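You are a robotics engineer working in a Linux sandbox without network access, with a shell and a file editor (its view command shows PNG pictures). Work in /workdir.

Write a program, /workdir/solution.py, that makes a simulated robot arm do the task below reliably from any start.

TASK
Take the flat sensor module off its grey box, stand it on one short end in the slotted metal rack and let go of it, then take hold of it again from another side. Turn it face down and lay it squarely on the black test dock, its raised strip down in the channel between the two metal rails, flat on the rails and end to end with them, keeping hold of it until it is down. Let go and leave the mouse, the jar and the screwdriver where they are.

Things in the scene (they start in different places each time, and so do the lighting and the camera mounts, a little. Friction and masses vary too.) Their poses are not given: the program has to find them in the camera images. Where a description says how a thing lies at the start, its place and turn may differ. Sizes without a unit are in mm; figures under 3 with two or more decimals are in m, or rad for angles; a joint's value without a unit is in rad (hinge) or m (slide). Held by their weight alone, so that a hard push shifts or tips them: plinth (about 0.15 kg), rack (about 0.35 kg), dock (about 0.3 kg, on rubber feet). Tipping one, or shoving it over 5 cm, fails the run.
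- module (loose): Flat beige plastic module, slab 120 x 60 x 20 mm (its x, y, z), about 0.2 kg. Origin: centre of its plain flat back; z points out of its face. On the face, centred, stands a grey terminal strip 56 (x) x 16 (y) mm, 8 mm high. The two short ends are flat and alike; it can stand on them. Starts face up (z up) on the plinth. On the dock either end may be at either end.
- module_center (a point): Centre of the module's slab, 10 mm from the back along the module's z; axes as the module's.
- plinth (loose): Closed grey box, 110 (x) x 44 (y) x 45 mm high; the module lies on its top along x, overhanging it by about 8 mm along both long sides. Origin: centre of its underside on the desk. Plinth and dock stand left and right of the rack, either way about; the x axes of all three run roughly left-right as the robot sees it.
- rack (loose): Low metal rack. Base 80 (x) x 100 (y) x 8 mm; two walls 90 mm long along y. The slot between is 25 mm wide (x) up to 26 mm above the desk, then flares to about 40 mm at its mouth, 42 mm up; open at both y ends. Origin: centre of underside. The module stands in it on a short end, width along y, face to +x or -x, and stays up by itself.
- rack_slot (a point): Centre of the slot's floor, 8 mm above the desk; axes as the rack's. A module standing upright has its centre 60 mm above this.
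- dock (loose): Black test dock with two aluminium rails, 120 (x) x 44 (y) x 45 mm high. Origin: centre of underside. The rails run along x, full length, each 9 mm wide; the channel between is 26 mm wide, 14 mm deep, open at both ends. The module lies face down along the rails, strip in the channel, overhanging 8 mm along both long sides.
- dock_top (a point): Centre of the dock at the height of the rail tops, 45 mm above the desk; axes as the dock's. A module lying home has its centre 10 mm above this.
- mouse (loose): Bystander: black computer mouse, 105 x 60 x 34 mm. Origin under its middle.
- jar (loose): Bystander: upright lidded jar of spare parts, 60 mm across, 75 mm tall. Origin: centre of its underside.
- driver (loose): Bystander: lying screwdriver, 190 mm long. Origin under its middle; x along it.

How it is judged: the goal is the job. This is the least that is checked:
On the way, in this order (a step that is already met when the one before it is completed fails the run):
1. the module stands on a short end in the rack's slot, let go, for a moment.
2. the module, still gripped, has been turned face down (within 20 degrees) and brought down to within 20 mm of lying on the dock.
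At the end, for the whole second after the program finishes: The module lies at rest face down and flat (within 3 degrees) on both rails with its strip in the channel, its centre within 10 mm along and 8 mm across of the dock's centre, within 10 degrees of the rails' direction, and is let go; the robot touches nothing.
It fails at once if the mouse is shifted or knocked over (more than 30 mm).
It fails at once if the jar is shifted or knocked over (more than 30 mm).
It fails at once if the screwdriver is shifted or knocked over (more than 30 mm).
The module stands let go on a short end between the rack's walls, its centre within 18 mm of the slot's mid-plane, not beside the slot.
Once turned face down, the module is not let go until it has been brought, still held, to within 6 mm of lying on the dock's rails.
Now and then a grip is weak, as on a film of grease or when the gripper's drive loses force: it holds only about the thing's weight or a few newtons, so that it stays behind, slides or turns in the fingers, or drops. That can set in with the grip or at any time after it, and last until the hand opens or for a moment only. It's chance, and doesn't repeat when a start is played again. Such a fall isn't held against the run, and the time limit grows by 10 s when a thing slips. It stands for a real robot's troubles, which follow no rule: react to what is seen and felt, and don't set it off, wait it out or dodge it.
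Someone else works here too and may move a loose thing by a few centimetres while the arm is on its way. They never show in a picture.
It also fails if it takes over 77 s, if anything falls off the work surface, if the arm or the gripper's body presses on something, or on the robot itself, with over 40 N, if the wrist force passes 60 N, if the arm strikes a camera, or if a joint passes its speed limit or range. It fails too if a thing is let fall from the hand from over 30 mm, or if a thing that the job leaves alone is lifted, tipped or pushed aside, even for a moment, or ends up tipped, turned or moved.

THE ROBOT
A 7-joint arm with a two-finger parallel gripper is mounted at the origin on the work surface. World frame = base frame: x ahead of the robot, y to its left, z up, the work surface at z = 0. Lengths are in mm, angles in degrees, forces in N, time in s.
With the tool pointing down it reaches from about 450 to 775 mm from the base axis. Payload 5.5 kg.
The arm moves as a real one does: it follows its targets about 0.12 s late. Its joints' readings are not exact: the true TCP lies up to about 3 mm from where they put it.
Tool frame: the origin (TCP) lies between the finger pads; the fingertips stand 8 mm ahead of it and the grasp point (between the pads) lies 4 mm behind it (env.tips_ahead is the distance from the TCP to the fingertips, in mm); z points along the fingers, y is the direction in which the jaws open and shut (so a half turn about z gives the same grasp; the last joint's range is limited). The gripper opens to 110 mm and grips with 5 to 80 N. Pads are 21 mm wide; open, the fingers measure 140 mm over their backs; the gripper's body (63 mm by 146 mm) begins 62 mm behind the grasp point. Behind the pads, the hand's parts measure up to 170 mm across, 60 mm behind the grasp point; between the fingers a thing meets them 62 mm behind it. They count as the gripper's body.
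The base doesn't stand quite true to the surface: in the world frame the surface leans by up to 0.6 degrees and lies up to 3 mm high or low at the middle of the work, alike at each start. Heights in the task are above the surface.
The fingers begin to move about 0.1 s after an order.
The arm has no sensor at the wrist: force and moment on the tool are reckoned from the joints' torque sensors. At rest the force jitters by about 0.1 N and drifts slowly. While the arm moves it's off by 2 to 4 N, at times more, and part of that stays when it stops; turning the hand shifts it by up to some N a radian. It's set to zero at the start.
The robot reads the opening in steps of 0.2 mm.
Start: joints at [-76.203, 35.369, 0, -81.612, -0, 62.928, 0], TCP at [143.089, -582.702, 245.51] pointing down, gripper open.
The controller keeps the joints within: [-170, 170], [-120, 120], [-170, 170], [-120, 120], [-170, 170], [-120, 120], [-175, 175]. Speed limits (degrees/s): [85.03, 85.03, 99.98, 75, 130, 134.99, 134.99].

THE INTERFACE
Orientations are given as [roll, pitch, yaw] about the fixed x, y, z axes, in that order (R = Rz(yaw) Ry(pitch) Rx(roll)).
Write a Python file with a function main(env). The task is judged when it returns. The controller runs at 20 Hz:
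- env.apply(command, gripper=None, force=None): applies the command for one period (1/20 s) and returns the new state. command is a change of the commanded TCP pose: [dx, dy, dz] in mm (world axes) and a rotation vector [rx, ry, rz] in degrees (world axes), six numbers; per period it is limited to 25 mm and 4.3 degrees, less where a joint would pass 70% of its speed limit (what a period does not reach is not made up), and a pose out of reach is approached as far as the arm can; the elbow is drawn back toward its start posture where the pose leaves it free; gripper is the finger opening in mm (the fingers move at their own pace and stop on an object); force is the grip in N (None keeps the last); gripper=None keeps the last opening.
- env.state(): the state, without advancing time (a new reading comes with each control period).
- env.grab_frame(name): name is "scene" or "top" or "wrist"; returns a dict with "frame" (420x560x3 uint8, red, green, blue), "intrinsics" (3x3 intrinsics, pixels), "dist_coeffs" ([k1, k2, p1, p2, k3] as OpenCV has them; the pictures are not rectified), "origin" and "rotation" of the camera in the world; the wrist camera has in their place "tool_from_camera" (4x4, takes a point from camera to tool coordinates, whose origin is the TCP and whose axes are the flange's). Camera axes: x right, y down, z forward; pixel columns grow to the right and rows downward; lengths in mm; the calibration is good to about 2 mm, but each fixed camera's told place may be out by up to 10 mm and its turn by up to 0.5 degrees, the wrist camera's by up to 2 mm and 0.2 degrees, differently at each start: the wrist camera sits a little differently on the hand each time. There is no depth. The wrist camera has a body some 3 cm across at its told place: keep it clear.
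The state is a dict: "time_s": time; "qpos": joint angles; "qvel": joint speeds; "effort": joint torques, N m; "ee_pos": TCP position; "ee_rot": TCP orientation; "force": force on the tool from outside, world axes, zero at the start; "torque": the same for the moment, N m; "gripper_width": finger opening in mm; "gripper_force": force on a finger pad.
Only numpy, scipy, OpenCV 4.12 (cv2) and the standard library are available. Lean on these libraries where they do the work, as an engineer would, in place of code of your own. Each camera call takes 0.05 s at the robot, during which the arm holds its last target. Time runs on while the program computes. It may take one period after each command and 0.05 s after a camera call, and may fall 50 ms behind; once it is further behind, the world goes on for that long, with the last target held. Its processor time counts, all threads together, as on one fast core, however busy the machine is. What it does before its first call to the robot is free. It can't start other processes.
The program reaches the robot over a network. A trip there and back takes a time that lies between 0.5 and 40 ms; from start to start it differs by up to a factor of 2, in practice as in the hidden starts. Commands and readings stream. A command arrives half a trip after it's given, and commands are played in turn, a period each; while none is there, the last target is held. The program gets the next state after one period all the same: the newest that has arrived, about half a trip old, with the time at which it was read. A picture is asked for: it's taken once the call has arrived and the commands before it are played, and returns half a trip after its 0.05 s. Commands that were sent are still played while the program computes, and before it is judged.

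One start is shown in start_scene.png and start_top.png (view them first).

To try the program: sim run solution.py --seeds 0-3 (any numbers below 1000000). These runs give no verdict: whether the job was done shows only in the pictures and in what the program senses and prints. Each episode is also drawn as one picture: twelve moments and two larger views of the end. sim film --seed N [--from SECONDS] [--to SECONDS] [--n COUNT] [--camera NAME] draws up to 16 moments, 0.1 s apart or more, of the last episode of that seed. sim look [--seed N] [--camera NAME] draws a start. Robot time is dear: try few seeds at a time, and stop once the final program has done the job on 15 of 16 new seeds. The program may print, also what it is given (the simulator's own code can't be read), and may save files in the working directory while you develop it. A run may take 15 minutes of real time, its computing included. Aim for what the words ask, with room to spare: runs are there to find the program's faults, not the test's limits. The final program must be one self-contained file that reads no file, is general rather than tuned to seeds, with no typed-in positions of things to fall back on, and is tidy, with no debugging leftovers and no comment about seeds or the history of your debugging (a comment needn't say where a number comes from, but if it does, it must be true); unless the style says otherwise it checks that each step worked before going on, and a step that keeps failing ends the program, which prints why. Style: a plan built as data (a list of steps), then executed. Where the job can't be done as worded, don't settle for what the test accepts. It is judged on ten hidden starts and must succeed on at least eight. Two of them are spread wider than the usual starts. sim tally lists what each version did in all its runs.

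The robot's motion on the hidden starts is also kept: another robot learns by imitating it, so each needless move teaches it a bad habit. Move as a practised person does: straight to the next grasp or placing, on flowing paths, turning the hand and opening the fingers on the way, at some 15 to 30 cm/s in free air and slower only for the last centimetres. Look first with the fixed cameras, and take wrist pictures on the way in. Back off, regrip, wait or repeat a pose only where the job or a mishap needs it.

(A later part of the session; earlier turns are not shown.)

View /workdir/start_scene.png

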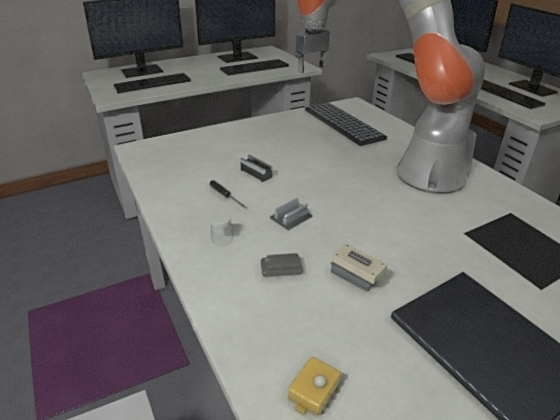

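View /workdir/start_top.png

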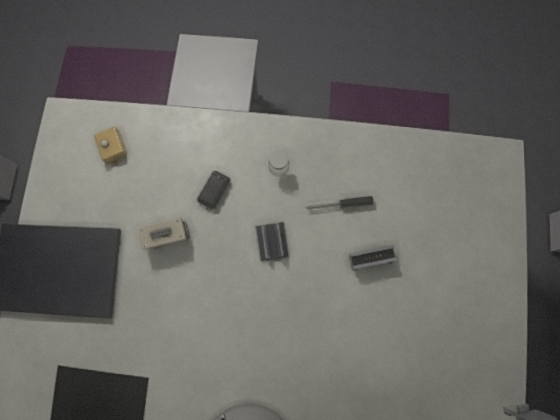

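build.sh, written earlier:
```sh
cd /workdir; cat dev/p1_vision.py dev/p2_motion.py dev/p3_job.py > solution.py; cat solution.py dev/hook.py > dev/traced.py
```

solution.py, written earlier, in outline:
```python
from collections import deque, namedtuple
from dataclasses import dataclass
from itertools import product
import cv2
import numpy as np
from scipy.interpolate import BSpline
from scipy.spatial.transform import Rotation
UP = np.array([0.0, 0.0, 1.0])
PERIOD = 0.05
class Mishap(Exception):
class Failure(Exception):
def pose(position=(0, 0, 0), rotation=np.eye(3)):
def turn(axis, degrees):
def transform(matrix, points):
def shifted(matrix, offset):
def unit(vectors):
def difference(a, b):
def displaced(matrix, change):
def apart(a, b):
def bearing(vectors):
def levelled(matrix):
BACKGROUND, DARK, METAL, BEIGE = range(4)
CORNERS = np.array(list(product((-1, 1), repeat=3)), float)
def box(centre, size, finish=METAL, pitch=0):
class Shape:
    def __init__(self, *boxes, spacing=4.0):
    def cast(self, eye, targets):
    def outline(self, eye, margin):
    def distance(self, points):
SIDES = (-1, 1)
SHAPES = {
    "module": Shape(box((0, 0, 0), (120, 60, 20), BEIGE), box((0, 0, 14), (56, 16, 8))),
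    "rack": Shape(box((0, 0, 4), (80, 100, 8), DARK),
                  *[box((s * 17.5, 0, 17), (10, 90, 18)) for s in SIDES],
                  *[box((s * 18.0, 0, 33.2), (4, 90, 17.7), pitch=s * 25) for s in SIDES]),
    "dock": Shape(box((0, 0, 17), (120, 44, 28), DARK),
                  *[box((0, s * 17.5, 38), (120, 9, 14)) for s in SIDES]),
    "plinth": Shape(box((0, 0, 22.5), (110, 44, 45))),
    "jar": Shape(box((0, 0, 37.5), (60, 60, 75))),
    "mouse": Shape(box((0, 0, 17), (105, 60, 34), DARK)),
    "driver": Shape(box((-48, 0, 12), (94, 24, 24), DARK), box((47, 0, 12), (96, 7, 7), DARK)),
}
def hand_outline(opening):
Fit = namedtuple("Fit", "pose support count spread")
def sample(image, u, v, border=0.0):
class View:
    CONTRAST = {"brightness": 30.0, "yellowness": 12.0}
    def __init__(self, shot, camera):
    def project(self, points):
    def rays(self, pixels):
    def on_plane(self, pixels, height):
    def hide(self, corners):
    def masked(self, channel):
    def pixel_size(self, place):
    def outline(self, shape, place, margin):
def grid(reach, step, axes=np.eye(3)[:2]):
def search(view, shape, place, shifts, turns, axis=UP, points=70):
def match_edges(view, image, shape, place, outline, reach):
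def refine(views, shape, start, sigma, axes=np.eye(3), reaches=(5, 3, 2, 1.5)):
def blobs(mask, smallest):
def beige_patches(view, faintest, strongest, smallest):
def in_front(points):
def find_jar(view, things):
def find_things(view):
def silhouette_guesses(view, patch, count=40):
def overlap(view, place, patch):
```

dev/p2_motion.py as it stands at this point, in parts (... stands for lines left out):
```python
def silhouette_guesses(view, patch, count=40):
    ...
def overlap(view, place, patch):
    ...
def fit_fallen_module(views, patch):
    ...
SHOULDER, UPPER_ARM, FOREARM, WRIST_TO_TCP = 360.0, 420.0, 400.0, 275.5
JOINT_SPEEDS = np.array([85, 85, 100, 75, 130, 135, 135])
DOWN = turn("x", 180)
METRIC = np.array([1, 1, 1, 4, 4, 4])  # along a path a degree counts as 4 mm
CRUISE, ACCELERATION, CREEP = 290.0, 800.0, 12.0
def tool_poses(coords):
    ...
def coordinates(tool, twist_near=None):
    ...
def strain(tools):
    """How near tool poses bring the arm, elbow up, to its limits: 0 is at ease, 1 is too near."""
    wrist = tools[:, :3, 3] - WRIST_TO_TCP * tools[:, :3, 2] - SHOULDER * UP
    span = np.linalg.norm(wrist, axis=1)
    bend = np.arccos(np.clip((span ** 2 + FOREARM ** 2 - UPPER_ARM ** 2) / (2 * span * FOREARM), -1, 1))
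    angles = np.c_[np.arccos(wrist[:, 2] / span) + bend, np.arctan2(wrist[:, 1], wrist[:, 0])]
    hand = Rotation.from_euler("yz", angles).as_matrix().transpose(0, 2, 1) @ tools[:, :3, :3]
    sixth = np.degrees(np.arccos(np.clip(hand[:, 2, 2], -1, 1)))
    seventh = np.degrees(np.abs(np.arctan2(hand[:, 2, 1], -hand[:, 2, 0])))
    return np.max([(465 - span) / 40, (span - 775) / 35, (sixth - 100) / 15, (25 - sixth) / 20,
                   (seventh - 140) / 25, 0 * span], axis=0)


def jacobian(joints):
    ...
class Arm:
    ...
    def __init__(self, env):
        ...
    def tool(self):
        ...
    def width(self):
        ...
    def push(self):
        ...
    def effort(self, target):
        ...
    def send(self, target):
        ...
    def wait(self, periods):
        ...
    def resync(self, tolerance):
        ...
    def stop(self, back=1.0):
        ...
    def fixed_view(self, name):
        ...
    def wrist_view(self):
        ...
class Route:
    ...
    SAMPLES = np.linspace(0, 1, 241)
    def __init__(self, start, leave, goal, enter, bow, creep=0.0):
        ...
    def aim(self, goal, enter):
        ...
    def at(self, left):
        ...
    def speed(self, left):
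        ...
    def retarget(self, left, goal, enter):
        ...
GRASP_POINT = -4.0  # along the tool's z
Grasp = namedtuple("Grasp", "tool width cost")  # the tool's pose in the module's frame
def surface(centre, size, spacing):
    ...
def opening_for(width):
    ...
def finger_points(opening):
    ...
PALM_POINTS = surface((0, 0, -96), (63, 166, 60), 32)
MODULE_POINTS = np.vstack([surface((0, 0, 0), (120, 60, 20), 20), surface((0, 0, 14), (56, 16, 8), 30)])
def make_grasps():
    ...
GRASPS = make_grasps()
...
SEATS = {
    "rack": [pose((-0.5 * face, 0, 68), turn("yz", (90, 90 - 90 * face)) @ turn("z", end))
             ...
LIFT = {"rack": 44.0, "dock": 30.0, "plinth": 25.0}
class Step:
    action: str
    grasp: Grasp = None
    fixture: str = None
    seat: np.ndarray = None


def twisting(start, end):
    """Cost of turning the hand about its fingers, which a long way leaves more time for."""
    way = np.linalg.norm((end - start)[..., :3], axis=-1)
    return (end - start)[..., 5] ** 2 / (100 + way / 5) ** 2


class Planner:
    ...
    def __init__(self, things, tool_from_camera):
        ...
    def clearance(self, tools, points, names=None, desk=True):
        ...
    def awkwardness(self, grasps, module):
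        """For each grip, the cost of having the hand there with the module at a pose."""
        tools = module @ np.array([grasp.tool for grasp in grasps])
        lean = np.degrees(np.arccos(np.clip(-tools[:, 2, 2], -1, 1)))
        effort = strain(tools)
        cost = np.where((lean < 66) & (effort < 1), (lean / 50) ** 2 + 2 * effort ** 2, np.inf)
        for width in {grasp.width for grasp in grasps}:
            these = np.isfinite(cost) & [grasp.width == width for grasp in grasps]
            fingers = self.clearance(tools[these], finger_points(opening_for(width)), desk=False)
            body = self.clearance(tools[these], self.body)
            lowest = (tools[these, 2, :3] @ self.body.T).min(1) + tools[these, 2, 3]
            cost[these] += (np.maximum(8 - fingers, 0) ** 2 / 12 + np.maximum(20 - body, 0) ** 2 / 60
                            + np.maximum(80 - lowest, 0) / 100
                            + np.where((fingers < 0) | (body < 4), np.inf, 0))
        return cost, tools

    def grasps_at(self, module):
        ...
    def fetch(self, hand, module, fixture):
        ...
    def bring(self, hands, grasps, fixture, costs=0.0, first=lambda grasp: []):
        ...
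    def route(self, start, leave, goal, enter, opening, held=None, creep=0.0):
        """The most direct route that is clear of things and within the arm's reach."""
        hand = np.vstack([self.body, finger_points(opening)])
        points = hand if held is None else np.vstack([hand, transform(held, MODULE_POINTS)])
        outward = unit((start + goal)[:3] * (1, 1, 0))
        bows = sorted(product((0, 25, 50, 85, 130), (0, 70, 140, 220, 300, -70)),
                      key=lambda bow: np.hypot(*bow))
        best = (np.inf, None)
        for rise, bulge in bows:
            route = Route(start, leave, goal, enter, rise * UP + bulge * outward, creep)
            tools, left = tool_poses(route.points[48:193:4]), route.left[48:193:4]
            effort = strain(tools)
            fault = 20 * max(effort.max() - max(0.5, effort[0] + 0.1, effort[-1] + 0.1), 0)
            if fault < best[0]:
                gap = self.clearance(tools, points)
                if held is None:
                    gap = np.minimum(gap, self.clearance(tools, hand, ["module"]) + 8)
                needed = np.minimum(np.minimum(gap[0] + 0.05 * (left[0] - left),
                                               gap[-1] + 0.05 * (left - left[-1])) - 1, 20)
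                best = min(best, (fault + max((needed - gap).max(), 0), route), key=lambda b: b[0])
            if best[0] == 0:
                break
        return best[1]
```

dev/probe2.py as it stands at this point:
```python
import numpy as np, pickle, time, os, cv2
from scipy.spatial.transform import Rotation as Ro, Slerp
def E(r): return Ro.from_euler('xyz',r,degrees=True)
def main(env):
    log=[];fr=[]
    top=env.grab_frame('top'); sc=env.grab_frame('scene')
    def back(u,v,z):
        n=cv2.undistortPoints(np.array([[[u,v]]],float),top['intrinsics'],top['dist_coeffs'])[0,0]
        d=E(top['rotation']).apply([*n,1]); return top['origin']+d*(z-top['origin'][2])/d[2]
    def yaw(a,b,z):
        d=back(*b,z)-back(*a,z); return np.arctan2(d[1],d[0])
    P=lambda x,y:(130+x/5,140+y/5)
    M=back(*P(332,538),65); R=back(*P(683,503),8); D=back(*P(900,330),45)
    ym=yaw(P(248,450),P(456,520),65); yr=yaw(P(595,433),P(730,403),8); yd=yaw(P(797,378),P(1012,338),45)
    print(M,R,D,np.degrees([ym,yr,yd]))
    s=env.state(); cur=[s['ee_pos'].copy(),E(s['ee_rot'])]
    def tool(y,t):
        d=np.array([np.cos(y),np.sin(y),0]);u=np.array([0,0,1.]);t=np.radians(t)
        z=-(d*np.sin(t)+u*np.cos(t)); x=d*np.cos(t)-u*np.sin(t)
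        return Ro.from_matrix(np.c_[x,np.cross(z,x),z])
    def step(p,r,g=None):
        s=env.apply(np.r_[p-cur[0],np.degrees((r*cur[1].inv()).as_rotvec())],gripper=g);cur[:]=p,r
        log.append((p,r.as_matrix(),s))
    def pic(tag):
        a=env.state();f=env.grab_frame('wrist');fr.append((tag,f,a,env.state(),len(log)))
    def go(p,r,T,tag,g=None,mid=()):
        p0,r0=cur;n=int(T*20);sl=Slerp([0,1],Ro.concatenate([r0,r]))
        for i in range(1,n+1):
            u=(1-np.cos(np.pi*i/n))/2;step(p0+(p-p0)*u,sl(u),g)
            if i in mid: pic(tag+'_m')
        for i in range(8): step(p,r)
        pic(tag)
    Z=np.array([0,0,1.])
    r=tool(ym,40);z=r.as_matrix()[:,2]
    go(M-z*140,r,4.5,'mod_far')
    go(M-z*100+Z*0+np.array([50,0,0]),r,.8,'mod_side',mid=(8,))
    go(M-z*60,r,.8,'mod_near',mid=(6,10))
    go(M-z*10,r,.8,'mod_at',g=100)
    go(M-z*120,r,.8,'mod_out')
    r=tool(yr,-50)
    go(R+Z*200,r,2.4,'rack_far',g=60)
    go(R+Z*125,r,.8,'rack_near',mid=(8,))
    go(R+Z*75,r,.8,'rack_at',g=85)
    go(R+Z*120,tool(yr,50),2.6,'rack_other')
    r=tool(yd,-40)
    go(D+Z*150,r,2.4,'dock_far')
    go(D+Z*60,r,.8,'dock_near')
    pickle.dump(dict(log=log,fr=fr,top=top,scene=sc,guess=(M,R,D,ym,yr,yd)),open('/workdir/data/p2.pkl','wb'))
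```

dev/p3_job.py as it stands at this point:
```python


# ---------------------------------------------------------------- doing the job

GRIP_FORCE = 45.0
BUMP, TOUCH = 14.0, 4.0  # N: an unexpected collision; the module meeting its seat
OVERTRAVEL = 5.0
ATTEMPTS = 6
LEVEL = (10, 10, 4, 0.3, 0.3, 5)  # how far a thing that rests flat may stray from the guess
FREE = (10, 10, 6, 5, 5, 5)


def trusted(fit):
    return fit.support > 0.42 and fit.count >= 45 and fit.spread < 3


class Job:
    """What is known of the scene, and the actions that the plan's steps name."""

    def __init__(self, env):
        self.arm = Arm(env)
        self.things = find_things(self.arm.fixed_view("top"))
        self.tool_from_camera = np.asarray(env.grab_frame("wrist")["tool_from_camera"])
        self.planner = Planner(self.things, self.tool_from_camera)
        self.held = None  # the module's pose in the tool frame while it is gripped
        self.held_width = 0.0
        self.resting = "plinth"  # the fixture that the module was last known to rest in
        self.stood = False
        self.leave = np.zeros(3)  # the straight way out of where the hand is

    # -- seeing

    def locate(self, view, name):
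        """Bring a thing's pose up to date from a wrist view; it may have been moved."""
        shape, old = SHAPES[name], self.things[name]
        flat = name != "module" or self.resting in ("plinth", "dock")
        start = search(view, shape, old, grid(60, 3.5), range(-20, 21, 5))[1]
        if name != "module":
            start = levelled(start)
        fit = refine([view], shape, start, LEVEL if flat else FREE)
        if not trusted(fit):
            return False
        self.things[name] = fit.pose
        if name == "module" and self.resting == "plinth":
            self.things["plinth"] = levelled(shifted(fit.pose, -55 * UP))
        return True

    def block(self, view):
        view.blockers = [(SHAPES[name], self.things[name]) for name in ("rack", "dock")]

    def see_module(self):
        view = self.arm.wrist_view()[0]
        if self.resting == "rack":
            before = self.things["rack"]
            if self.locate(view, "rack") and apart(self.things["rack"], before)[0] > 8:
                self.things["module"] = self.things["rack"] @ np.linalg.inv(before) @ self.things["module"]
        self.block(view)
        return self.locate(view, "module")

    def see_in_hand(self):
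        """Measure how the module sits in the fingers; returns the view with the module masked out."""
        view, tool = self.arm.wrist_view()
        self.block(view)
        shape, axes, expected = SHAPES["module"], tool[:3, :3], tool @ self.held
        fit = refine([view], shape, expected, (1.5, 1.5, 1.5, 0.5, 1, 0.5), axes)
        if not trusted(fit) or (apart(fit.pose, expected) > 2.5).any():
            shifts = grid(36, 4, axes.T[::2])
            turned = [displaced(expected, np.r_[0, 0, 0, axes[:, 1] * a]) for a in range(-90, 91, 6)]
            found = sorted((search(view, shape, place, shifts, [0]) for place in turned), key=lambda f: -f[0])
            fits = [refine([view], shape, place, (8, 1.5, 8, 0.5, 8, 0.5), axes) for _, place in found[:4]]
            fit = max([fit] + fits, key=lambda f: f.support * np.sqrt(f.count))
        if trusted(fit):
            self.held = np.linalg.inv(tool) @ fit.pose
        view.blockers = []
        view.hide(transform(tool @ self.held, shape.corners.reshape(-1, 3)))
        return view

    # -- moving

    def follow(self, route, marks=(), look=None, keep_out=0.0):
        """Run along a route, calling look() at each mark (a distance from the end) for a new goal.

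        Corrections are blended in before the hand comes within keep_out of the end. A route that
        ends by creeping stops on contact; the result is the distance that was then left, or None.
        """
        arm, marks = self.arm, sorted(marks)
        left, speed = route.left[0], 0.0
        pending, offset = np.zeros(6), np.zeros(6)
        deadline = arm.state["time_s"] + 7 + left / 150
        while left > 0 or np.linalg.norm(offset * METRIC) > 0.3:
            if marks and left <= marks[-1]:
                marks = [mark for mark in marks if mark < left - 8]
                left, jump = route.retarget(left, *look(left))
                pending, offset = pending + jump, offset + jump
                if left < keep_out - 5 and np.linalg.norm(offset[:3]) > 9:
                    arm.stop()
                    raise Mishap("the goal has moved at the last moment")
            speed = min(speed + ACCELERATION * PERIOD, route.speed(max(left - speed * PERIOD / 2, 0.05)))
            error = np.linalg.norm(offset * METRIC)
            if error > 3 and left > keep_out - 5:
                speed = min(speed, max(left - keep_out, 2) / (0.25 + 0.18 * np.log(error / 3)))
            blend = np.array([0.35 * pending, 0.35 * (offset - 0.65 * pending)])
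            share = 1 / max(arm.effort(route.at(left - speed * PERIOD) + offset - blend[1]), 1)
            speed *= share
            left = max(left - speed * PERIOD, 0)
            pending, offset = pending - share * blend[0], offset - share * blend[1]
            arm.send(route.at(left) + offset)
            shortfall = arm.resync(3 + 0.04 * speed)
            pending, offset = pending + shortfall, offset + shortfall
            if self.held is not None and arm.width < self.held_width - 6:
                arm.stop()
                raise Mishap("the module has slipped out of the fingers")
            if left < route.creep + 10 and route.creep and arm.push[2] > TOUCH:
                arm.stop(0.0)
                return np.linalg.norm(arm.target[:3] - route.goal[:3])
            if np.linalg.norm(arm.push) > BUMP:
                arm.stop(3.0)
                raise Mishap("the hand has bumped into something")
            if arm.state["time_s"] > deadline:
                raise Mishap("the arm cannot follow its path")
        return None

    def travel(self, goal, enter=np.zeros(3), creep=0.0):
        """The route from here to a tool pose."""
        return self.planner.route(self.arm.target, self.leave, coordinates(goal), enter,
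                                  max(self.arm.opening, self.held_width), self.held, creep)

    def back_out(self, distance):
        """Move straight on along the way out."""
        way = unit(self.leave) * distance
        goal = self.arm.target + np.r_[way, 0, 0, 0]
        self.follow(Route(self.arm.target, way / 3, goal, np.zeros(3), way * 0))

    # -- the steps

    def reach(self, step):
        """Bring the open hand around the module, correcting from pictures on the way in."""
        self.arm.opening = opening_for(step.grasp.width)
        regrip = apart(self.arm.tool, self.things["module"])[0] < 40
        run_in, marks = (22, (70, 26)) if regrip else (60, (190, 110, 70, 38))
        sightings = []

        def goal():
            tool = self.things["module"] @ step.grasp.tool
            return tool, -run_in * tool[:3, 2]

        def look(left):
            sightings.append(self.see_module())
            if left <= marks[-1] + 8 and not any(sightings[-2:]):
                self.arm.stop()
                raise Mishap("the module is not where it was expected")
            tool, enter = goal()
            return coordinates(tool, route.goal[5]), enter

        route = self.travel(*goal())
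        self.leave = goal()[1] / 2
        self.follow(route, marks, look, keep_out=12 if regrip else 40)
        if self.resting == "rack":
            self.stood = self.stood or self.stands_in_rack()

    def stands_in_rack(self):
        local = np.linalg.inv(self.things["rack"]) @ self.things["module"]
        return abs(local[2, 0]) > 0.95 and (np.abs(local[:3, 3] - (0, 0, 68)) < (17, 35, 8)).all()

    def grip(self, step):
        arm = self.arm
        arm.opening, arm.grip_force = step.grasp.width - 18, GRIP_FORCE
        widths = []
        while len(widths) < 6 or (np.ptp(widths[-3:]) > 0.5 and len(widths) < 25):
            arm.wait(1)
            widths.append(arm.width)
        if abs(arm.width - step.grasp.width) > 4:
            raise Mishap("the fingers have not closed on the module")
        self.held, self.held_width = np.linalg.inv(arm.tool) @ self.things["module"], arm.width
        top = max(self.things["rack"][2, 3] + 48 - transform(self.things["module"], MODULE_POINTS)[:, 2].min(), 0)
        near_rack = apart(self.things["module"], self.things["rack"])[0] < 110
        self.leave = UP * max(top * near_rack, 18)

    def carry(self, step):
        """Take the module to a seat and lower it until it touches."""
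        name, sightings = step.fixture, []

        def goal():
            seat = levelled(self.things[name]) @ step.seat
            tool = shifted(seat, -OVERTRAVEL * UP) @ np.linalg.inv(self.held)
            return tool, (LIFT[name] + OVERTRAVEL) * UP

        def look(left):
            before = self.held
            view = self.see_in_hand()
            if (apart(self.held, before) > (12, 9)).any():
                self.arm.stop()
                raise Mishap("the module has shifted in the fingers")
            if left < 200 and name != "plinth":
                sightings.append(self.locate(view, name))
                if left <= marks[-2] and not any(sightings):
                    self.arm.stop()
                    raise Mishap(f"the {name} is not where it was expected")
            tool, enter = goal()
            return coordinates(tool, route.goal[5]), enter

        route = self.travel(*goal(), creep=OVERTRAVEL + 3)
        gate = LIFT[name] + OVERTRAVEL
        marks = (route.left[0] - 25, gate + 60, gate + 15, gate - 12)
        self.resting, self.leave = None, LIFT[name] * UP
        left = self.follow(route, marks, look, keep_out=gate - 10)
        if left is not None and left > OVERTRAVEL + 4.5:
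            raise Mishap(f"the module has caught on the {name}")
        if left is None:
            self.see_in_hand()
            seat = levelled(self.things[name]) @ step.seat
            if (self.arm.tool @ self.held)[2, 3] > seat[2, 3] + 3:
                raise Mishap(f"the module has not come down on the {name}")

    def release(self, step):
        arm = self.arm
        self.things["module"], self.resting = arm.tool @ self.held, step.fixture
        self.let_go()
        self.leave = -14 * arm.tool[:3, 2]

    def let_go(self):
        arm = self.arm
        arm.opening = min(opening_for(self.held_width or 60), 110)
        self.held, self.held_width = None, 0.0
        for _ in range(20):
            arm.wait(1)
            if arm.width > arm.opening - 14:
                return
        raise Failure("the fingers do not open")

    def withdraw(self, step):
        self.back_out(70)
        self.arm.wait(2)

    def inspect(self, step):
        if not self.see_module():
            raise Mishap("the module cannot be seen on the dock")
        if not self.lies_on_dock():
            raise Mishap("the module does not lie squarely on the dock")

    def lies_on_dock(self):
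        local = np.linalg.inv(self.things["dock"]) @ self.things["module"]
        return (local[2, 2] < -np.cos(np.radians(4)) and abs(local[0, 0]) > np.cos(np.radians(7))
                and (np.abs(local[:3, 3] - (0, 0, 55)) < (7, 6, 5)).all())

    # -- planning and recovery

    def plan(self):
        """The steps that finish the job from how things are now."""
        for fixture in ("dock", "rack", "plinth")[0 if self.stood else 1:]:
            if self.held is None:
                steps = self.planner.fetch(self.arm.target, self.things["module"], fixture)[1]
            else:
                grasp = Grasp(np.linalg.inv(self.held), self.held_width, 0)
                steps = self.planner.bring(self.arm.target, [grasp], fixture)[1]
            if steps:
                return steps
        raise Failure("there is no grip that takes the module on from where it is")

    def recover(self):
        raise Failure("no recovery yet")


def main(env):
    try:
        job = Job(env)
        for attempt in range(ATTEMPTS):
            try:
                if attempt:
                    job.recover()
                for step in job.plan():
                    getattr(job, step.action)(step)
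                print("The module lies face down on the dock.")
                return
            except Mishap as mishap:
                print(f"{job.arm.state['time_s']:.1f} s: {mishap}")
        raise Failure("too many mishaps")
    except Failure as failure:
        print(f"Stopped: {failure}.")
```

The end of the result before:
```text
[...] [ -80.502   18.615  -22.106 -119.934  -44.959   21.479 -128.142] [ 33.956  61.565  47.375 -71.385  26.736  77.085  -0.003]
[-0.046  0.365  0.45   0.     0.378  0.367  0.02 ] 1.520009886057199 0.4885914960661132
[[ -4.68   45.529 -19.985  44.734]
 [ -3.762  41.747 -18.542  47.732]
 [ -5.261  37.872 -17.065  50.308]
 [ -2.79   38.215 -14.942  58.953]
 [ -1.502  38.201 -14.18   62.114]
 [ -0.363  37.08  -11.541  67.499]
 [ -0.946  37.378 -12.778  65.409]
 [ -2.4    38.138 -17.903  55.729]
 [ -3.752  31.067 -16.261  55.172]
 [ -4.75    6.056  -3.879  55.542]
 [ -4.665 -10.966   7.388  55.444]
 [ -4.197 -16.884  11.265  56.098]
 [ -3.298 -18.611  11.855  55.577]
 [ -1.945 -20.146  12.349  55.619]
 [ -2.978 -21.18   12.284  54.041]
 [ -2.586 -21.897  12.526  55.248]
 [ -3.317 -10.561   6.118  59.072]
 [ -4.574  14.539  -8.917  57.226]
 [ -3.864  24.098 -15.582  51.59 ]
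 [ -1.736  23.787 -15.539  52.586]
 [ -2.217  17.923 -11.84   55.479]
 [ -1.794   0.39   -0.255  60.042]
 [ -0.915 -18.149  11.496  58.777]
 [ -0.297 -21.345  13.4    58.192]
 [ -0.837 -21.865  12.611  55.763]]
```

```bash
cd /workdir; python3 - <<'E'
s=open('/workdir/dev/p2_motion.py').read()
s=s.replace('''[(465 - span) / 40, (span - 775) / 35, (sixth - 100) / 15, (25 - sixth) / 20,
                   (seventh - 140) / 25, 0 * span]''','''[(460 - span) / 40, (span - 775) / 35, (sixth - 100) / 15, (25 - sixth) / 25,
                   (seventh - 145) / 25, 0 * span]''')
s=s.replace("max(0.5, effort[0] + 0.1","max(0.7, effort[0] + 0.1")
open('/workdir/dev/p2_motion.py','w').write(s)
E
sh dev/build.sh
cat > dev/kin.py <<'E'
# kinematics-only stand-in for the robot (my own model), to exercise planner and follower
import sys,pickle,time,glob; sys.path.insert(0,'/workdir')
import solution as S
from solution import *
from multiprocessing import Pool
np.set_printoptions(precision=0,suppress=True,linewidth=220)
d=pickle.load(open('/workdir/data/p2.pkl','rb'));top=d['top'];tc=d['fr'][0][1]['tool_from_camera']
Q0=np.array([-76.203,35.369,0,-81.612,0,62.928,0]);LIM=np.array([170,120,170,120,170,120,175])-.1
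def fk(q):
    R=np.eye(3);p=np.zeros(3)
    for a,s,l,qi in zip((2,1,2,1,2,1,2),[1,1,1,-1,1,1,1],[360,0,420,0,400,0,275.5],np.radians(q)):
        R=R@cv2.Rodrigues(np.eye(3)[a]*s*qi)[0];p=p+R[:,2]*l
    return pose(p,R)
class Env:
    def __init__(s): s.q=Q0.copy();s.h=[s.q]*3;s.t=0;s.w=110;s.Q=[];s.clip=0;s.P=[]
    def state(s):
        q=(s.h[-2]+s.h[-3])/2;T=fk(q)
        return dict(time_s=s.t,qpos=q,ee_pos=T[:3,3],ee_rot=Rotation.from_matrix(T[:3,:3]).as_euler('xyz',True),force=np.zeros(3),gripper_width=s.w,gripper_force=45)
    def apply(s,c,gripper=None,force=None):
        G=displaced(fk(s.q),c);q=s.q.copy();J=jacobian(q);n=np.linalg.svd(J)[2][-1]
        q+=n*(n@((Q0-q)*[0,1,1,0,1,1,0]))*.4*.05
        for _ in range(3):
            e=difference(G,fk(q));q+=np.degrees(np.linalg.pinv(jacobian(q))@np.r_[e[:3]/1000,np.radians(e[3:])])
        k=max(1,np.abs((q-s.q)/.05/JOINT_SPEEDS).max()/.7);q=s.q+(q-s.q)/k
        s.clip+=k>1 or (np.abs(q)>LIM).any();s.q=np.clip(q,-LIM,LIM);s.h.append(s.q);s.t+=.05;s.w=max(gripper,60);s.Q.append(s.q);return s.state()
    def grab_frame(s,n): return dict(tool_from_camera=tc)
def layout(k):
    r=np.random.default_rng(k)
    while True:
        sd=r.choice([-1,1]);P=lambda x,y,z,a:pose((r.uniform(*x),r.uniform(*y),z),turn('z',90+r.uniform(-a,a)))
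        T=dict(rack=P((440,690),(-130,130),0,22),module=P((370,710),sorted((sd*110,sd*400)),55,45),dock=P((390,680),sorted((-sd*110,-sd*380)),0,25),jar=P((680,820),(-70,70),0,0),mouse=P((680,820),(100,200),0,180),driver=P((700,830),(-250,-130),0,40))
        v=list(T.values())
        if min(np.linalg.norm(a[:2,3]-b[:2,3]) for i,a in enumerate(v) for b in v[:i])>135 and all(450<np.hypot(*T[n][:2,3])<775 for n in ('rack','module','dock')): break
    T['plinth']=shifted(T['module'],-55*UP);return T
def run(k):
    T=layout(k);T0=dict(T);S.find_things=lambda v:T;Arm.fixed_view=lambda s,n:None
    Job.see_module=lambda s:True;Job.see_in_hand=lambda s,*a:None;Job.locate=lambda s,v,n,*a:True;Job.inspect=lambda s,t:None
    e=Env();j=Job(e);gap=[];msg='';desc=[]
    snd=Arm.send
    def send(t):
        snd(j.arm,t);tl=tool_poses(t)
        gap.append((j.planner.clearance(tl,j.planner.body)[0],j.planner.clearance(tl,finger_points(e.w))[0],j.planner.clearance(tl,j.planner.body,['module'])[0] if j.held is None else 99,j.planner.clearance(tl,finger_points(92),['module'])[0] if j.held is None else 99))
    j.arm.send=send
    try:
        for st in j.plan():
            getattr(j,st.action)(st)
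            if st.action in('reach','carry'): R=j.arm.tool;desc.append('%d/%d%s'%(np.degrees(np.arccos(-R[2,2]))+.5,j.arm.target[5],'^' if st.action=='carry' and R[2,0]<0.3 else ''))
    except (Mishap,Failure) as m: msg=str(m)
    Q=np.array(e.Q or [Q0]);g=np.min(gap or [[0]*4],0)
    bad=msg or e.clip or '^' in ''.join(desc) or g.min()<5 or e.t>20 or np.abs(Q[:,6]).max()>165 or Q[:,5].min()<5
    return bad,e.t,' '.join(map(str,[k,'%.1fs'%e.t,e.clip,'q4 %d q6 %d..%d q7 %d q3 %d'%(Q[:,3].min(),Q[:,5].min(),Q[:,5].max(),np.abs(Q[:,6]).max(),np.abs(Q[:,2]).max()),g,*desc,*[np.r_[T0[n][:2,3],bearing(T0[n][:3,0])-90] for n in('module','rack','dock')],msg]))
if __name__=='__main__':
    R=Pool(4).map(run,range(int(sys.argv[1])))
    for b,t,l in R:
        if b: print(l)
    print(np.percentile([r[1] for r in R],[0,50,100]))
E
OMP_NUM_THREADS=1 python3 dev/kin.py 200
```

```text
0 17.4s 0 q4 -118 q6 1..67 q7 137 q3 50 [29.  8. 10. 16.] 50/95 40/80 50/80 40/69 [ 435. -150.    6.] [472.  59. -10.] [531. 353. -21.] 
2 20.1s 0 q4 -114 q6 24..103 q7 153 q3 53 [33.  8. 18. 16.] 30/61 60/72 50/72 40/97 [574. 321. -28.] [515.  82. -18.] [ 406. -306.    8.] 
4 18.5s 0 q4 -115 q6 0..66 q7 136 q3 47 [33.  8. 18. 16.] 40/250 50/285 50/285 40/272 [492. 319. -19.] [476.   2.  16.] [ 563. -182.    2.] 
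8 18.1s 0 q4 -117 q6 31..86 q7 165 q3 33 [33.  8. 18. 16.] 40/50 50/88 50/88 40/89 [416. 184. -39.] [463.  29.  -2.] [ 498. -271.   -1.] 
9 16.5s 0 q4 -115 q6 -3..70 q7 124 q3 37 [33.  8. 18. 16.] 40/129 50/101 50/101 40/87 [ 609. -279.   39.] [544.  17.  12.] [675. 340.  -2.] 
11 15.8s 0 q4 -117 q6 -4..68 q7 134 q3 29 [33.  8. 18. 16.] 30/120 60/71 50/71 40/101 [ 429. -393.   31.] [517. -47. -18.] [525. 144.  12.] 
18 16.1s 0 q4 -115 q6 -11..73 q7 118 q3 38 [29.  8. 10. 16.] 50/127 40/95 50/95 40/92 [ 638. -398.   38.] [599. -97.   6.] [428. 211.   3.] 
19 18.4s 1 q4 -116 q6 22..114 q7 144 q3 36 [12.  8. 10. 16.] 50/115 40/70 50/70 40/110 [476. 318.  25.] [671. -59. -19.] [ 546. -296.   21.] 
24 16.7s 0 q4 -115 q6 -2..62 q7 128 q3 44 [33.  8. 18. 16.] 40/123 50/90 50/90 40/106 [ 562. -235.   34.] [541.  19.   0.] [415. 310.  16.] 
25 20.0s 15 q4 -119 q6 9..82 q7 147 q3 60 [33.  8. 16.  8.] 30/97 60/69 50/69 40/79 [585. 331.   8.] [459. 111. -21.] [ 502. -148.  -10.] 
26 16.2s 5 q4 -119 q6 -5..71 q7 128 q3 27 [33.  8. 18. 15.] 30/116 60/80 50/80 40/103 [ 407. -382.   26.] [595.  -8.  -9.] [479. 185.  14.] 
27 18.6s 0 q4 -116 q6 -6..62 q7 129 q3 44 [33.  8. 18. 16.] 40/244 50/282 50/282 40/256 [500. 358. -26.] [488. 129.  12.] [ 537. -256.  -13.] 
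32 18.4s 0 q4 -116 q6 0..62 q7 131 q3 38 [33.  8. 18. 16.] 40/235 50/283 50/283 40/276 [614. 361. -34.] [515.  65.  14.] [ 660. -307.    6.] 
33 16.0s 0 q4 -109 q6 -3..76 q7 120 q3 32 [18.  8. 18. 16.] 40/133 50/98 50/98 40/98 [ 630. -344.   43.] [631.   4.   8.] [546. 282.   9.] 
37 20.2s 0 q4 -115 q6 23..91 q7 138 q3 31 [29.  8. 10. 16.] 50/114 40/95 50/95 40/66 [506. 398.  24.] [517.   2.   6.] [ 392. -291.  -24.] 
38 19.0s 1 q4 -115 q6 18..85 q7 150 q3 34 [33.  8. 18. 16.] 40/78 50/98 50/98 40/66 [471. 245. -12.] [519. -12.   9.] [ 427. -350.  -23.] 
39 16.3s 0 q4 -114 q6 0..62 q7 133 q3 46 [33.  8. 18. 16.] 40/58 50/92 50/92 40/68 [ 475. -199.  -31.] [509.  45.   3.] [511. 289. -21.] 
43 20.3s 0 q4 -112 q6 42..106 q7 128 q3 44 [33.  8. 18.  8.] 40/231 50/266^ 50/86 40/91 [402. 281. -38.] [516. -21.  -4.] [ 558. -358.    2.] 
44 16.3s 0 q4 -114 q6 0..75 q7 133 q3 54 [23.  8. 10. 16.] 40/63 50/105 40/105 50/78 [ 400. -242.  -27.] [489. -83.  15.] [477. 374. -11.] 
49 20.2s 71 q4 -119 q6 -8..66 q7 140 q3 30 [27.  4. 17. 14.] 30/120 60/85 50/85 40/99 [ 381. -371.   31.] [450.  91.  -5.] [558. 345.   9.] 
52 20.3s 0 q4 -117 q6 23..101 q7 144 q3 50 [33.  8. 18. 16.] 30/80 60/68 50/68 40/112 [557. 391.  -9.] [584.   5. -22.] [ 395. -314.   22.] 
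57 16.2s 0 q4 -112 q6 1..80 q7 128 q3 45 [29.  8. 10. 16.] 50/60 40/76 50/76 40/68 [ 603. -277.  -30.] [591. -62. -13.] [522. 309. -22.] 
65 17.1s 18 q4 -119 q6 -8..77 q7 135 q3 35 [29.  5. 16. 15.] 30/126 60/74 50/74 40/86 [ 403. -368.   37.] [542.  48. -16.] [505. 278.  -3.] 
66 18.6s 0 q4 -118 q6 -3..71 q7 133 q3 43 [33.  8. 18. 16.] 30/232 60/289 50/289 40/285 [486. 327. -38.] [542.  51.  19.] [ 519. -322.   15.] 
71 16.6s 0 q4 -115 q6 -5..62 q7 134 q3 35 [33.  8. 18. 16.] 40/131 50/76 50/76 40/103 [ 604. -282.   42.] [480. -41. -13.] [544. 198.  14.] 
72 18.0s 0 q4 -116 q6 -1..81 q7 103 q3 55 [23.  8. 10. 16.] 40/230 50/253 40/253 50/293 [629. 272. -40.] [482. 121. -17.] [ 527. -248.   23.] 
77 16.2s 0 q4 -117 q6 1..68 q7 127 q3 32 [33.  8. 18. 16.] 30/117 60/82 50/82 40/104 [ 478. -287.   27.] [578. -67.  -7.] [416. 211.  15.] 
81 16.4s 0 q4 -117 q6 -1..95 q7 117 q3 36 [33.  8. 18. 16.] 30/126 60/110 50/110 40/79 [ 501. -279.   37.] [624.   3.  21.] [642. 365. -10.] 
86 20.1s 0 q4 -115 q6 17..73 q7 138 q3 38 [29.  8. 10. 16.] 50/131 40/84 50/84 40/82 [495. 340.  41.] [484.  30.  -6.] [ 428. -271.   -8.] 
93 20.5s 1 q4 -117 q6 20..75 q7 139 q3 45 [29.  8. 10. 16.] 50/133 40/103 50/103 40/72 [461. 390.  44.] [451. -80.  13.] [ 559. -295.  -17.] 
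102 16.6s 0 q4 -112 q6 0..78 q7 131 q3 41 [12.  8. 18. 16.] 40/125 50/81 50/81 40/77 [ 603. -265.   35.] [586.  84.  -9.] [554. 378. -13.] 
103 21.6s 43 q4 -119 q6 -7..80 q7 137 q3 37 [27.  4. 18. 11.] 30/239 60/287 50/287 40/279 [388. 388. -31.] [531. -81.  18.] [ 562. -241.   10.] 
104 16.9s 3 q4 -119 q6 -13..62 q7 130 q3 37 [29.  8. 18. 15.] 40/125 50/79 50/79 40/83 [ 506. -314.   35.] [ 468. -118.  -11.] [522. 205.  -6.] 
105 18.2s 0 q4 -116 q6 -5..90 q7 132 q3 40 [24.  8. 18. 16.] 40/232 50/288 50/288 40/249 [578. 350. -37.] [621. -64.  18.] [ 431. -136.  -20.] 
106 17.7s 0 q4 -119 q6 0..80 q7 123 q3 35 [32.  8. 18. 16.] 30/131 60/261 50/261 40/293 [ 525. -173.   42.] [588.  -7.  -8.] [542. 275.  24.] 
113 17.6s 0 q4 -106 q6 11..88 q7 130 q3 52 [33.  8. 18.  8.] 40/131 50/258^ 50/78 40/71 [ 388. -236.   41.] [507.  37. -11.] [580. 326. -19.] 
114 16.5s 0 q4 -112 q6 -1..62 q7 124 q3 54 [23.  8. 10. 16.] 50/84 40/98 40/98 50/70 [ 577. -213.   -6.] [476. -17.   9.] [539. 351. -20.] 
117 18.6s 0 q4 -117 q6 -2..78 q7 113 q3 52 [33.  8. 18. 16.] 40/232 50/253 50/253 40/281 [610. 328. -38.] [465. 107. -16.] [ 514. -369.   11.] 
124 17.9s 0 q4 -115 q6 4..67 q7 118 q3 43 [23.  8. 10. 16.] 40/243 50/260 40/260 50/260 [586. 294. -27.] [457.  35. -10.] [ 396. -266.  -10.] 
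125 17.9s 0 q4 -116 q6 -2..76 q7 117 q3 49 [29.  8. 10. 16.] 50/259 40/255 50/255 40/291 [641. 322. -11.] [630.  20. -14.] [ 493. -308.   21.] 
127 20.0s 0 q4 -116 q6 18..83 q7 124 q3 39 [23.  8. 10. 16.] 40/131 50/108 40/108 50/67 [478. 280.  41.] [492. -52.  18.] [ 626. -308.  -23.] 
129 19.4s 1 q4 -114 q6 22..70 q7 130 q3 32 [29.  8. 10. 16.] 50/126 40/107 50/107 40/79 [634. 340.  37.] [498. 104.  17.] [ 494. -132.  -11.] 
131 16.0s 0 q4 -114 q6 -10..78 q7 119 q3 33 [24.  8. 18. 16.] 40/129 50/89 50/89 40/103 [ 553. -341.   40.] [ 615. -118.   -0.] [435. 190.  14.] 
135 16.3s 4 q4 -119 q6 -6..75 q7 127 q3 35 [32.  8. 16. 16.] 30/126 60/111 50/111 40/94 [ 446. -347.   37.] [510. 104.  21.] [536. 345.   4.] 
137 18.3s 0 q4 -115 q6 0..76 q7 129 q3 46 [28.  8. 18. 16.] 40/245 50/287 50/287 40/245 [526. 282. -25.] [583.  74.  17.] [ 618. -371.  -25.] 
139 19.8s 0 q4 -113 q6 43..102 q7 125 q3 44 [22.  8. 18. 11.] 40/225 50/279^ 40/99 50/102 [397. 351. -44.] [ 665. -105.   10.] [ 457. -247.   12.] 
143 19.1s 0 q4 -116 q6 -9..92 q7 125 q3 46 [33.  8. 18. 16.] 40/237 50/78 50/78 40/111 [519. 355. -33.] [604. -72. -11.] [ 425. -302.   21.] 
147 17.3s 14 q4 -119 q6 0..80 q7 113 q3 40 [22.  4. 10. 14.] 30/110 60/110 40/110 50/85 [ 429. -294.   21.] [490.   1.  21.] [659. 259.  -4.] 
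154 18.2s 0 q4 -118 q6 -2..73 q7 104 q3 55 [23.  8. 10. 16.] 50/258 40/250 40/250 50/281 [567. 350. -11.] [504.  87. -19.] [ 451. -355.   11.] 
164 20.1s 0 q4 -115 q6 25..104 q7 147 q3 34 [29.  8. 10. 16.] 50/93 40/75 50/75 40/68 [429. 390.   3.] [529. -35. -15.] [ 399. -352.  -21.] 
167 17.0s 0 q4 -117 q6 -1..68 q7 139 q3 43 [33.  8. 18. 16.] 40/111 50/69 50/69 40/85 [ 503. -367.   21.] [453.  -5. -21.] [657. 306.  -5.] 
172 17.0s 0 q4 -117 q6 -2..87 q7 137 q3 47 [29.  8. 10. 16.] 50/52 40/82 50/82 40/66 [ 601. -380.  -38.] [471.  37.  -8.] [502. 278. -24.] 
175 19.3s 9 q4 -119 q6 15..78 q7 149 q3 49 [30.  7. 17. 15.] 40/117 50/69 50/69 40/81 [408. 201.  27.] [ 572. -111.  -20.] [ 456. -312.   -9.] 
177 21.1s 31 q4 -119 q6 -3..76 q7 124 q3 40 [27.  5. 18. 12.] 30/251 60/260 50/260 40/283 [373. 389. -19.] [581. -26. -10.] [ 602. -344.   13.] 
184 18.4s 0 q4 -117 q6 0..73 q7 119 q3 49 [29.  8. 10. 16.] 50/245 40/259 50/259 40/277 [672. 373. -25.] [617.  41. -10.] [ 425. -367.    8.] 
185 16.0s 0 q4 -115 q6 4..73 q7 129 q3 46 [29.  8. 10. 16.] 50/47 40/84 50/84 40/76 [ 480. -347.  -43.] [574. -36.  -5.] [478. 301. -13.] 
186 18.0s 0 q4 -115 q6 0..80 q7 134 q3 51 [29.  8. 10. 16.] 50/242 40/287 50/287 40/289 [610. 341. -27.] [564. -45.  17.] [ 542. -253.   19.] 
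188 20.3s 19 q4 -119 q6 19..106 q7 150 q3 46 [34.  7. 18. 15.] 40/121 50/73 50/73 40/88 [382. 239.  32.] [513.   0. -17.] [ 591. -343.   -1.] 
191 20.0s 0 q4 -115 q6 15..89 q7 139 q3 41 [29.  8. 10. 16.] 50/124 40/73 50/73 40/107 [464. 358.  34.] [452. -92. -16.] [ 483. -243.   18.] 
195 16.6s 0 q4 -117 q6 -2..83 q7 123 q3 47 [29.  8. 10. 16.] 50/46 40/111 50/111 40/76 [ 546. -386.  -43.] [512. -19.  21.] [450. 358. -14.] 
[16. 18. 22.]
```

```bash
cd /workdir; python3 - <<'E'
s=open('/workdir/dev/p2_motion.py').read()
s=s.replace('''        effort = strain(tools)
        cost = np''','''        above = tools.copy()
        above[:, :3, 3] += 70 * way_in(tools)
        effort = np.maximum(strain(tools), strain(above))
        cost = np''')
s=s.replace('''def twisting(''','''def way_in(tools):
    """The direction from which the open hand comes: steeper than the fingers if the camera is on top."""
    return unit(UP * (tools[..., 2, :1] < 0) - tools[..., :3, 2])


def twisting(''')
s=s.replace("(460 - span) / 40","(465 - span) / 42")
open('/workdir/dev/p2_motion.py','w').write(s)
s=open('/workdir/dev/p3_job.py').read()
s=s.replace("return tool, -run_in * tool[:3, 2]","return tool, run_in * way_in(tool)")
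open('/workdir/dev/p3_job.py','w').write(s)
t=open('/workdir/dev/kin.py').read().replace(" or e.t>20"," or e.t>21").replace(" or Q[:,5].min()<5","");open('/workdir/dev/kin.py','w').write(t)
E
sh dev/build.sh; OMP_NUM_THREADS=1 python3 dev/kin.py 200
cat > dev/show.py <<'E'
import sys,pickle; sys.path.insert(0,'/workdir')
from solution import *
np.set_printoptions(precision=1,suppress=True,linewidth=220)
L=pickle.load(open('/workdir/data/run_%s.pkl'%sys.argv[1],'rb'));mode=sys.argv[2] if len(sys.argv)>2 else 'f'
def T(s): return pose(s['ee_pos'],turn('xyz',s['ee_rot']))
if 'f' in mode:
  ims={};cnt={}
  for i,name,start,f,cam,sig in L['fits']: cnt[i]=cnt.get(i,0)+1
  for i,name,start,f,cam,sig in L['fits']:
    n,sh,st=L['shots'][i]
    if n!='wrist':
        if n=='top' and name in('rack','dock','module') and cnt[i]<9: print(n,name,f[0][:3,3],'%.1f'%bearing(f[0][:3,0]))
        continue
    if cnt[i]>12: continue
    p=f[0];h=np.linalg.inv(T(st))@p;step=[s[0] for s in L['steps'] if s[3]<=i][-1]
    ang=np.degrees(np.arctan2(abs(h[0,0]),abs(h[2,0])))
    print(i,'%.2f'%st['time_s'],step,name,p[:3,3],'up',np.degrees(np.arcsin(p[2,:3])),'yaw %.1f'%bearing(p[:3,1]),'sup %.2f n %d spr %.1f'%f[1:],*(['hand',h[:3,3],'%.1f'%ang] if name=='module' else []))
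    if i not in ims:
        v=View(sh,cam);ims[i]=(v,v.colour[...,::-1].copy());cv2.putText(ims[i][1],'%d %.1f %s'%(i,st['time_s'],step),(5,410),0,.6,(0,255,255),1)
    v,im=ims[i];e=v.outline(SHAPES[name],p,.6)[0]
    for x,y in v.project(transform(p,e)): cv2.circle(im,(int(x*4),int(y*4)),3,(0,0,255) if name=='module' else (0,200,0),-1,cv2.LINE_AA,2)
  I=[x[1] for x in ims.values()];a=int(sys.argv[3]) if len(sys.argv)>3 else 0;I=I[a:a+16];I+=[I[0]*0]*(-len(I)%4)
  cv2.imwrite('/workdir/dev/m.png',cv2.resize(np.vstack([np.hstack(I[k:k+4]) for k in range(0,len(I),4)]),None,fx=.9,fy=.9,interpolation=cv2.INTER_AREA))
if 's' in mode:
  a,b=map(float,sys.argv[3:5]);pr=None
  for s in L['states']:
    if a<=s['time_s']<=b: print('%.2f'%s['time_s'],s['ee_pos'],'cmd',s['cmd']*20,'F',s['force'],'w %.1f gf %.1f'%(s['gripper_width'],s['gripper_force']),s['g'])
E
sim run dev/traced.py --seeds 0
```

```text
8 18.0s 0 q4 -117 q6 31..84 q7 165 q3 34 [33.  8. 18. 16.] 40/50 50/88 50/88 40/89 [416. 184. -39.] [463.  29.  -2.] [ 498. -271.   -1.] 
25 0.0s 0 q4 -81 q6 62..62 q7 0 q3 0 [0 0 0 0] [585. 331.   8.] [459. 111. -21.] [ 502. -148.  -10.] there is no grip that takes the module on from where it is
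38 18.8s 1 q4 -115 q6 19..84 q7 150 q3 34 [33.  8. 18. 16.] 40/78 50/98 50/98 40/66 [471. 245. -12.] [519. -12.   9.] [ 427. -350.  -23.] 
39 17.8s 2 q4 -115 q6 17..100 q7 131 q3 42 [33.  8. 18. 16.] 40/238 50/272 50/272 40/248 [ 475. -199.  -31.] [509.  45.   3.] [511. 289. -21.] 
43 20.3s 0 q4 -112 q6 41..95 q7 128 q3 45 [38.  8. 18. 10.] 40/231 50/266^ 60/86 30/91 [402. 281. -38.] [516. -21.  -4.] [ 558. -358.    2.] 
49 18.5s 0 q4 -114 q6 25..100 q7 143 q3 52 [33.  8. 18. 11.] 40/120 50/85^ 50/265 40/279 [ 381. -371.   31.] [450.  91.  -5.] [558. 345.   9.] 
65 17.7s 0 q4 -106 q6 26..103 q7 137 q3 55 [33.  8. 18. 11.] 40/126 50/74^ 50/254 40/266 [ 403. -368.   37.] [542.  48. -16.] [505. 278.  -3.] 
103 20.7s 0 q4 -115 q6 23..104 q7 138 q3 56 [33.  8. 18. 11.] 40/239 50/287^ 50/107 40/99 [388. 388. -31.] [531. -81.  18.] [ 562. -241.   10.] 
113 17.6s 0 q4 -106 q6 11..88 q7 130 q3 52 [33.  8. 18. 11.] 40/131 50/258^ 50/78 40/71 [ 388. -236.   41.] [507.  37. -11.] [580. 326. -19.] 
139 19.8s 0 q4 -113 q6 43..102 q7 125 q3 44 [22.  8. 18. 11.] 40/225 50/279^ 40/99 50/102 [397. 351. -44.] [ 665. -105.   10.] [ 457. -247.   12.] 
175 18.7s 5 q4 -119 q6 15..79 q7 149 q3 49 [29.  7. 15. 14.] 40/117 50/69 50/69 40/81 [408. 201.  27.] [ 572. -111.  -20.] [ 456. -312.   -9.] 
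188 20.4s 16 q4 -119 q6 15..91 q7 149 q3 53 [38.  6. 18. 14.] 40/121 50/73 60/73 30/88 [382. 239.  32.] [513.   0. -17.] [ 591. -343.   -1.] 
[ 0. 18. 21.]
seed 0: ran (20.44 s, 0.31 s of it while the program computed)
  peaks (forces smoothed over 0.04 s; joint_speed as a share of its limit): {'wrist_N': 16.25, 'joint_speed': 0.65}
  printed:
    19.1 s: the module cannot be seen on the dock
    Stopped: no recovery yet.
    log 1 plan@0.0 reach@0.0 grip@5.3 carry@5.6 release@9.9 reach@10.1 grip@13.0 carry@13.4 release@18.1 withdraw@18.3 inspect@19.1 recover@19.1
seed 0 drawn, picture: /workdir/pics/film_3_0.png
1 run
```

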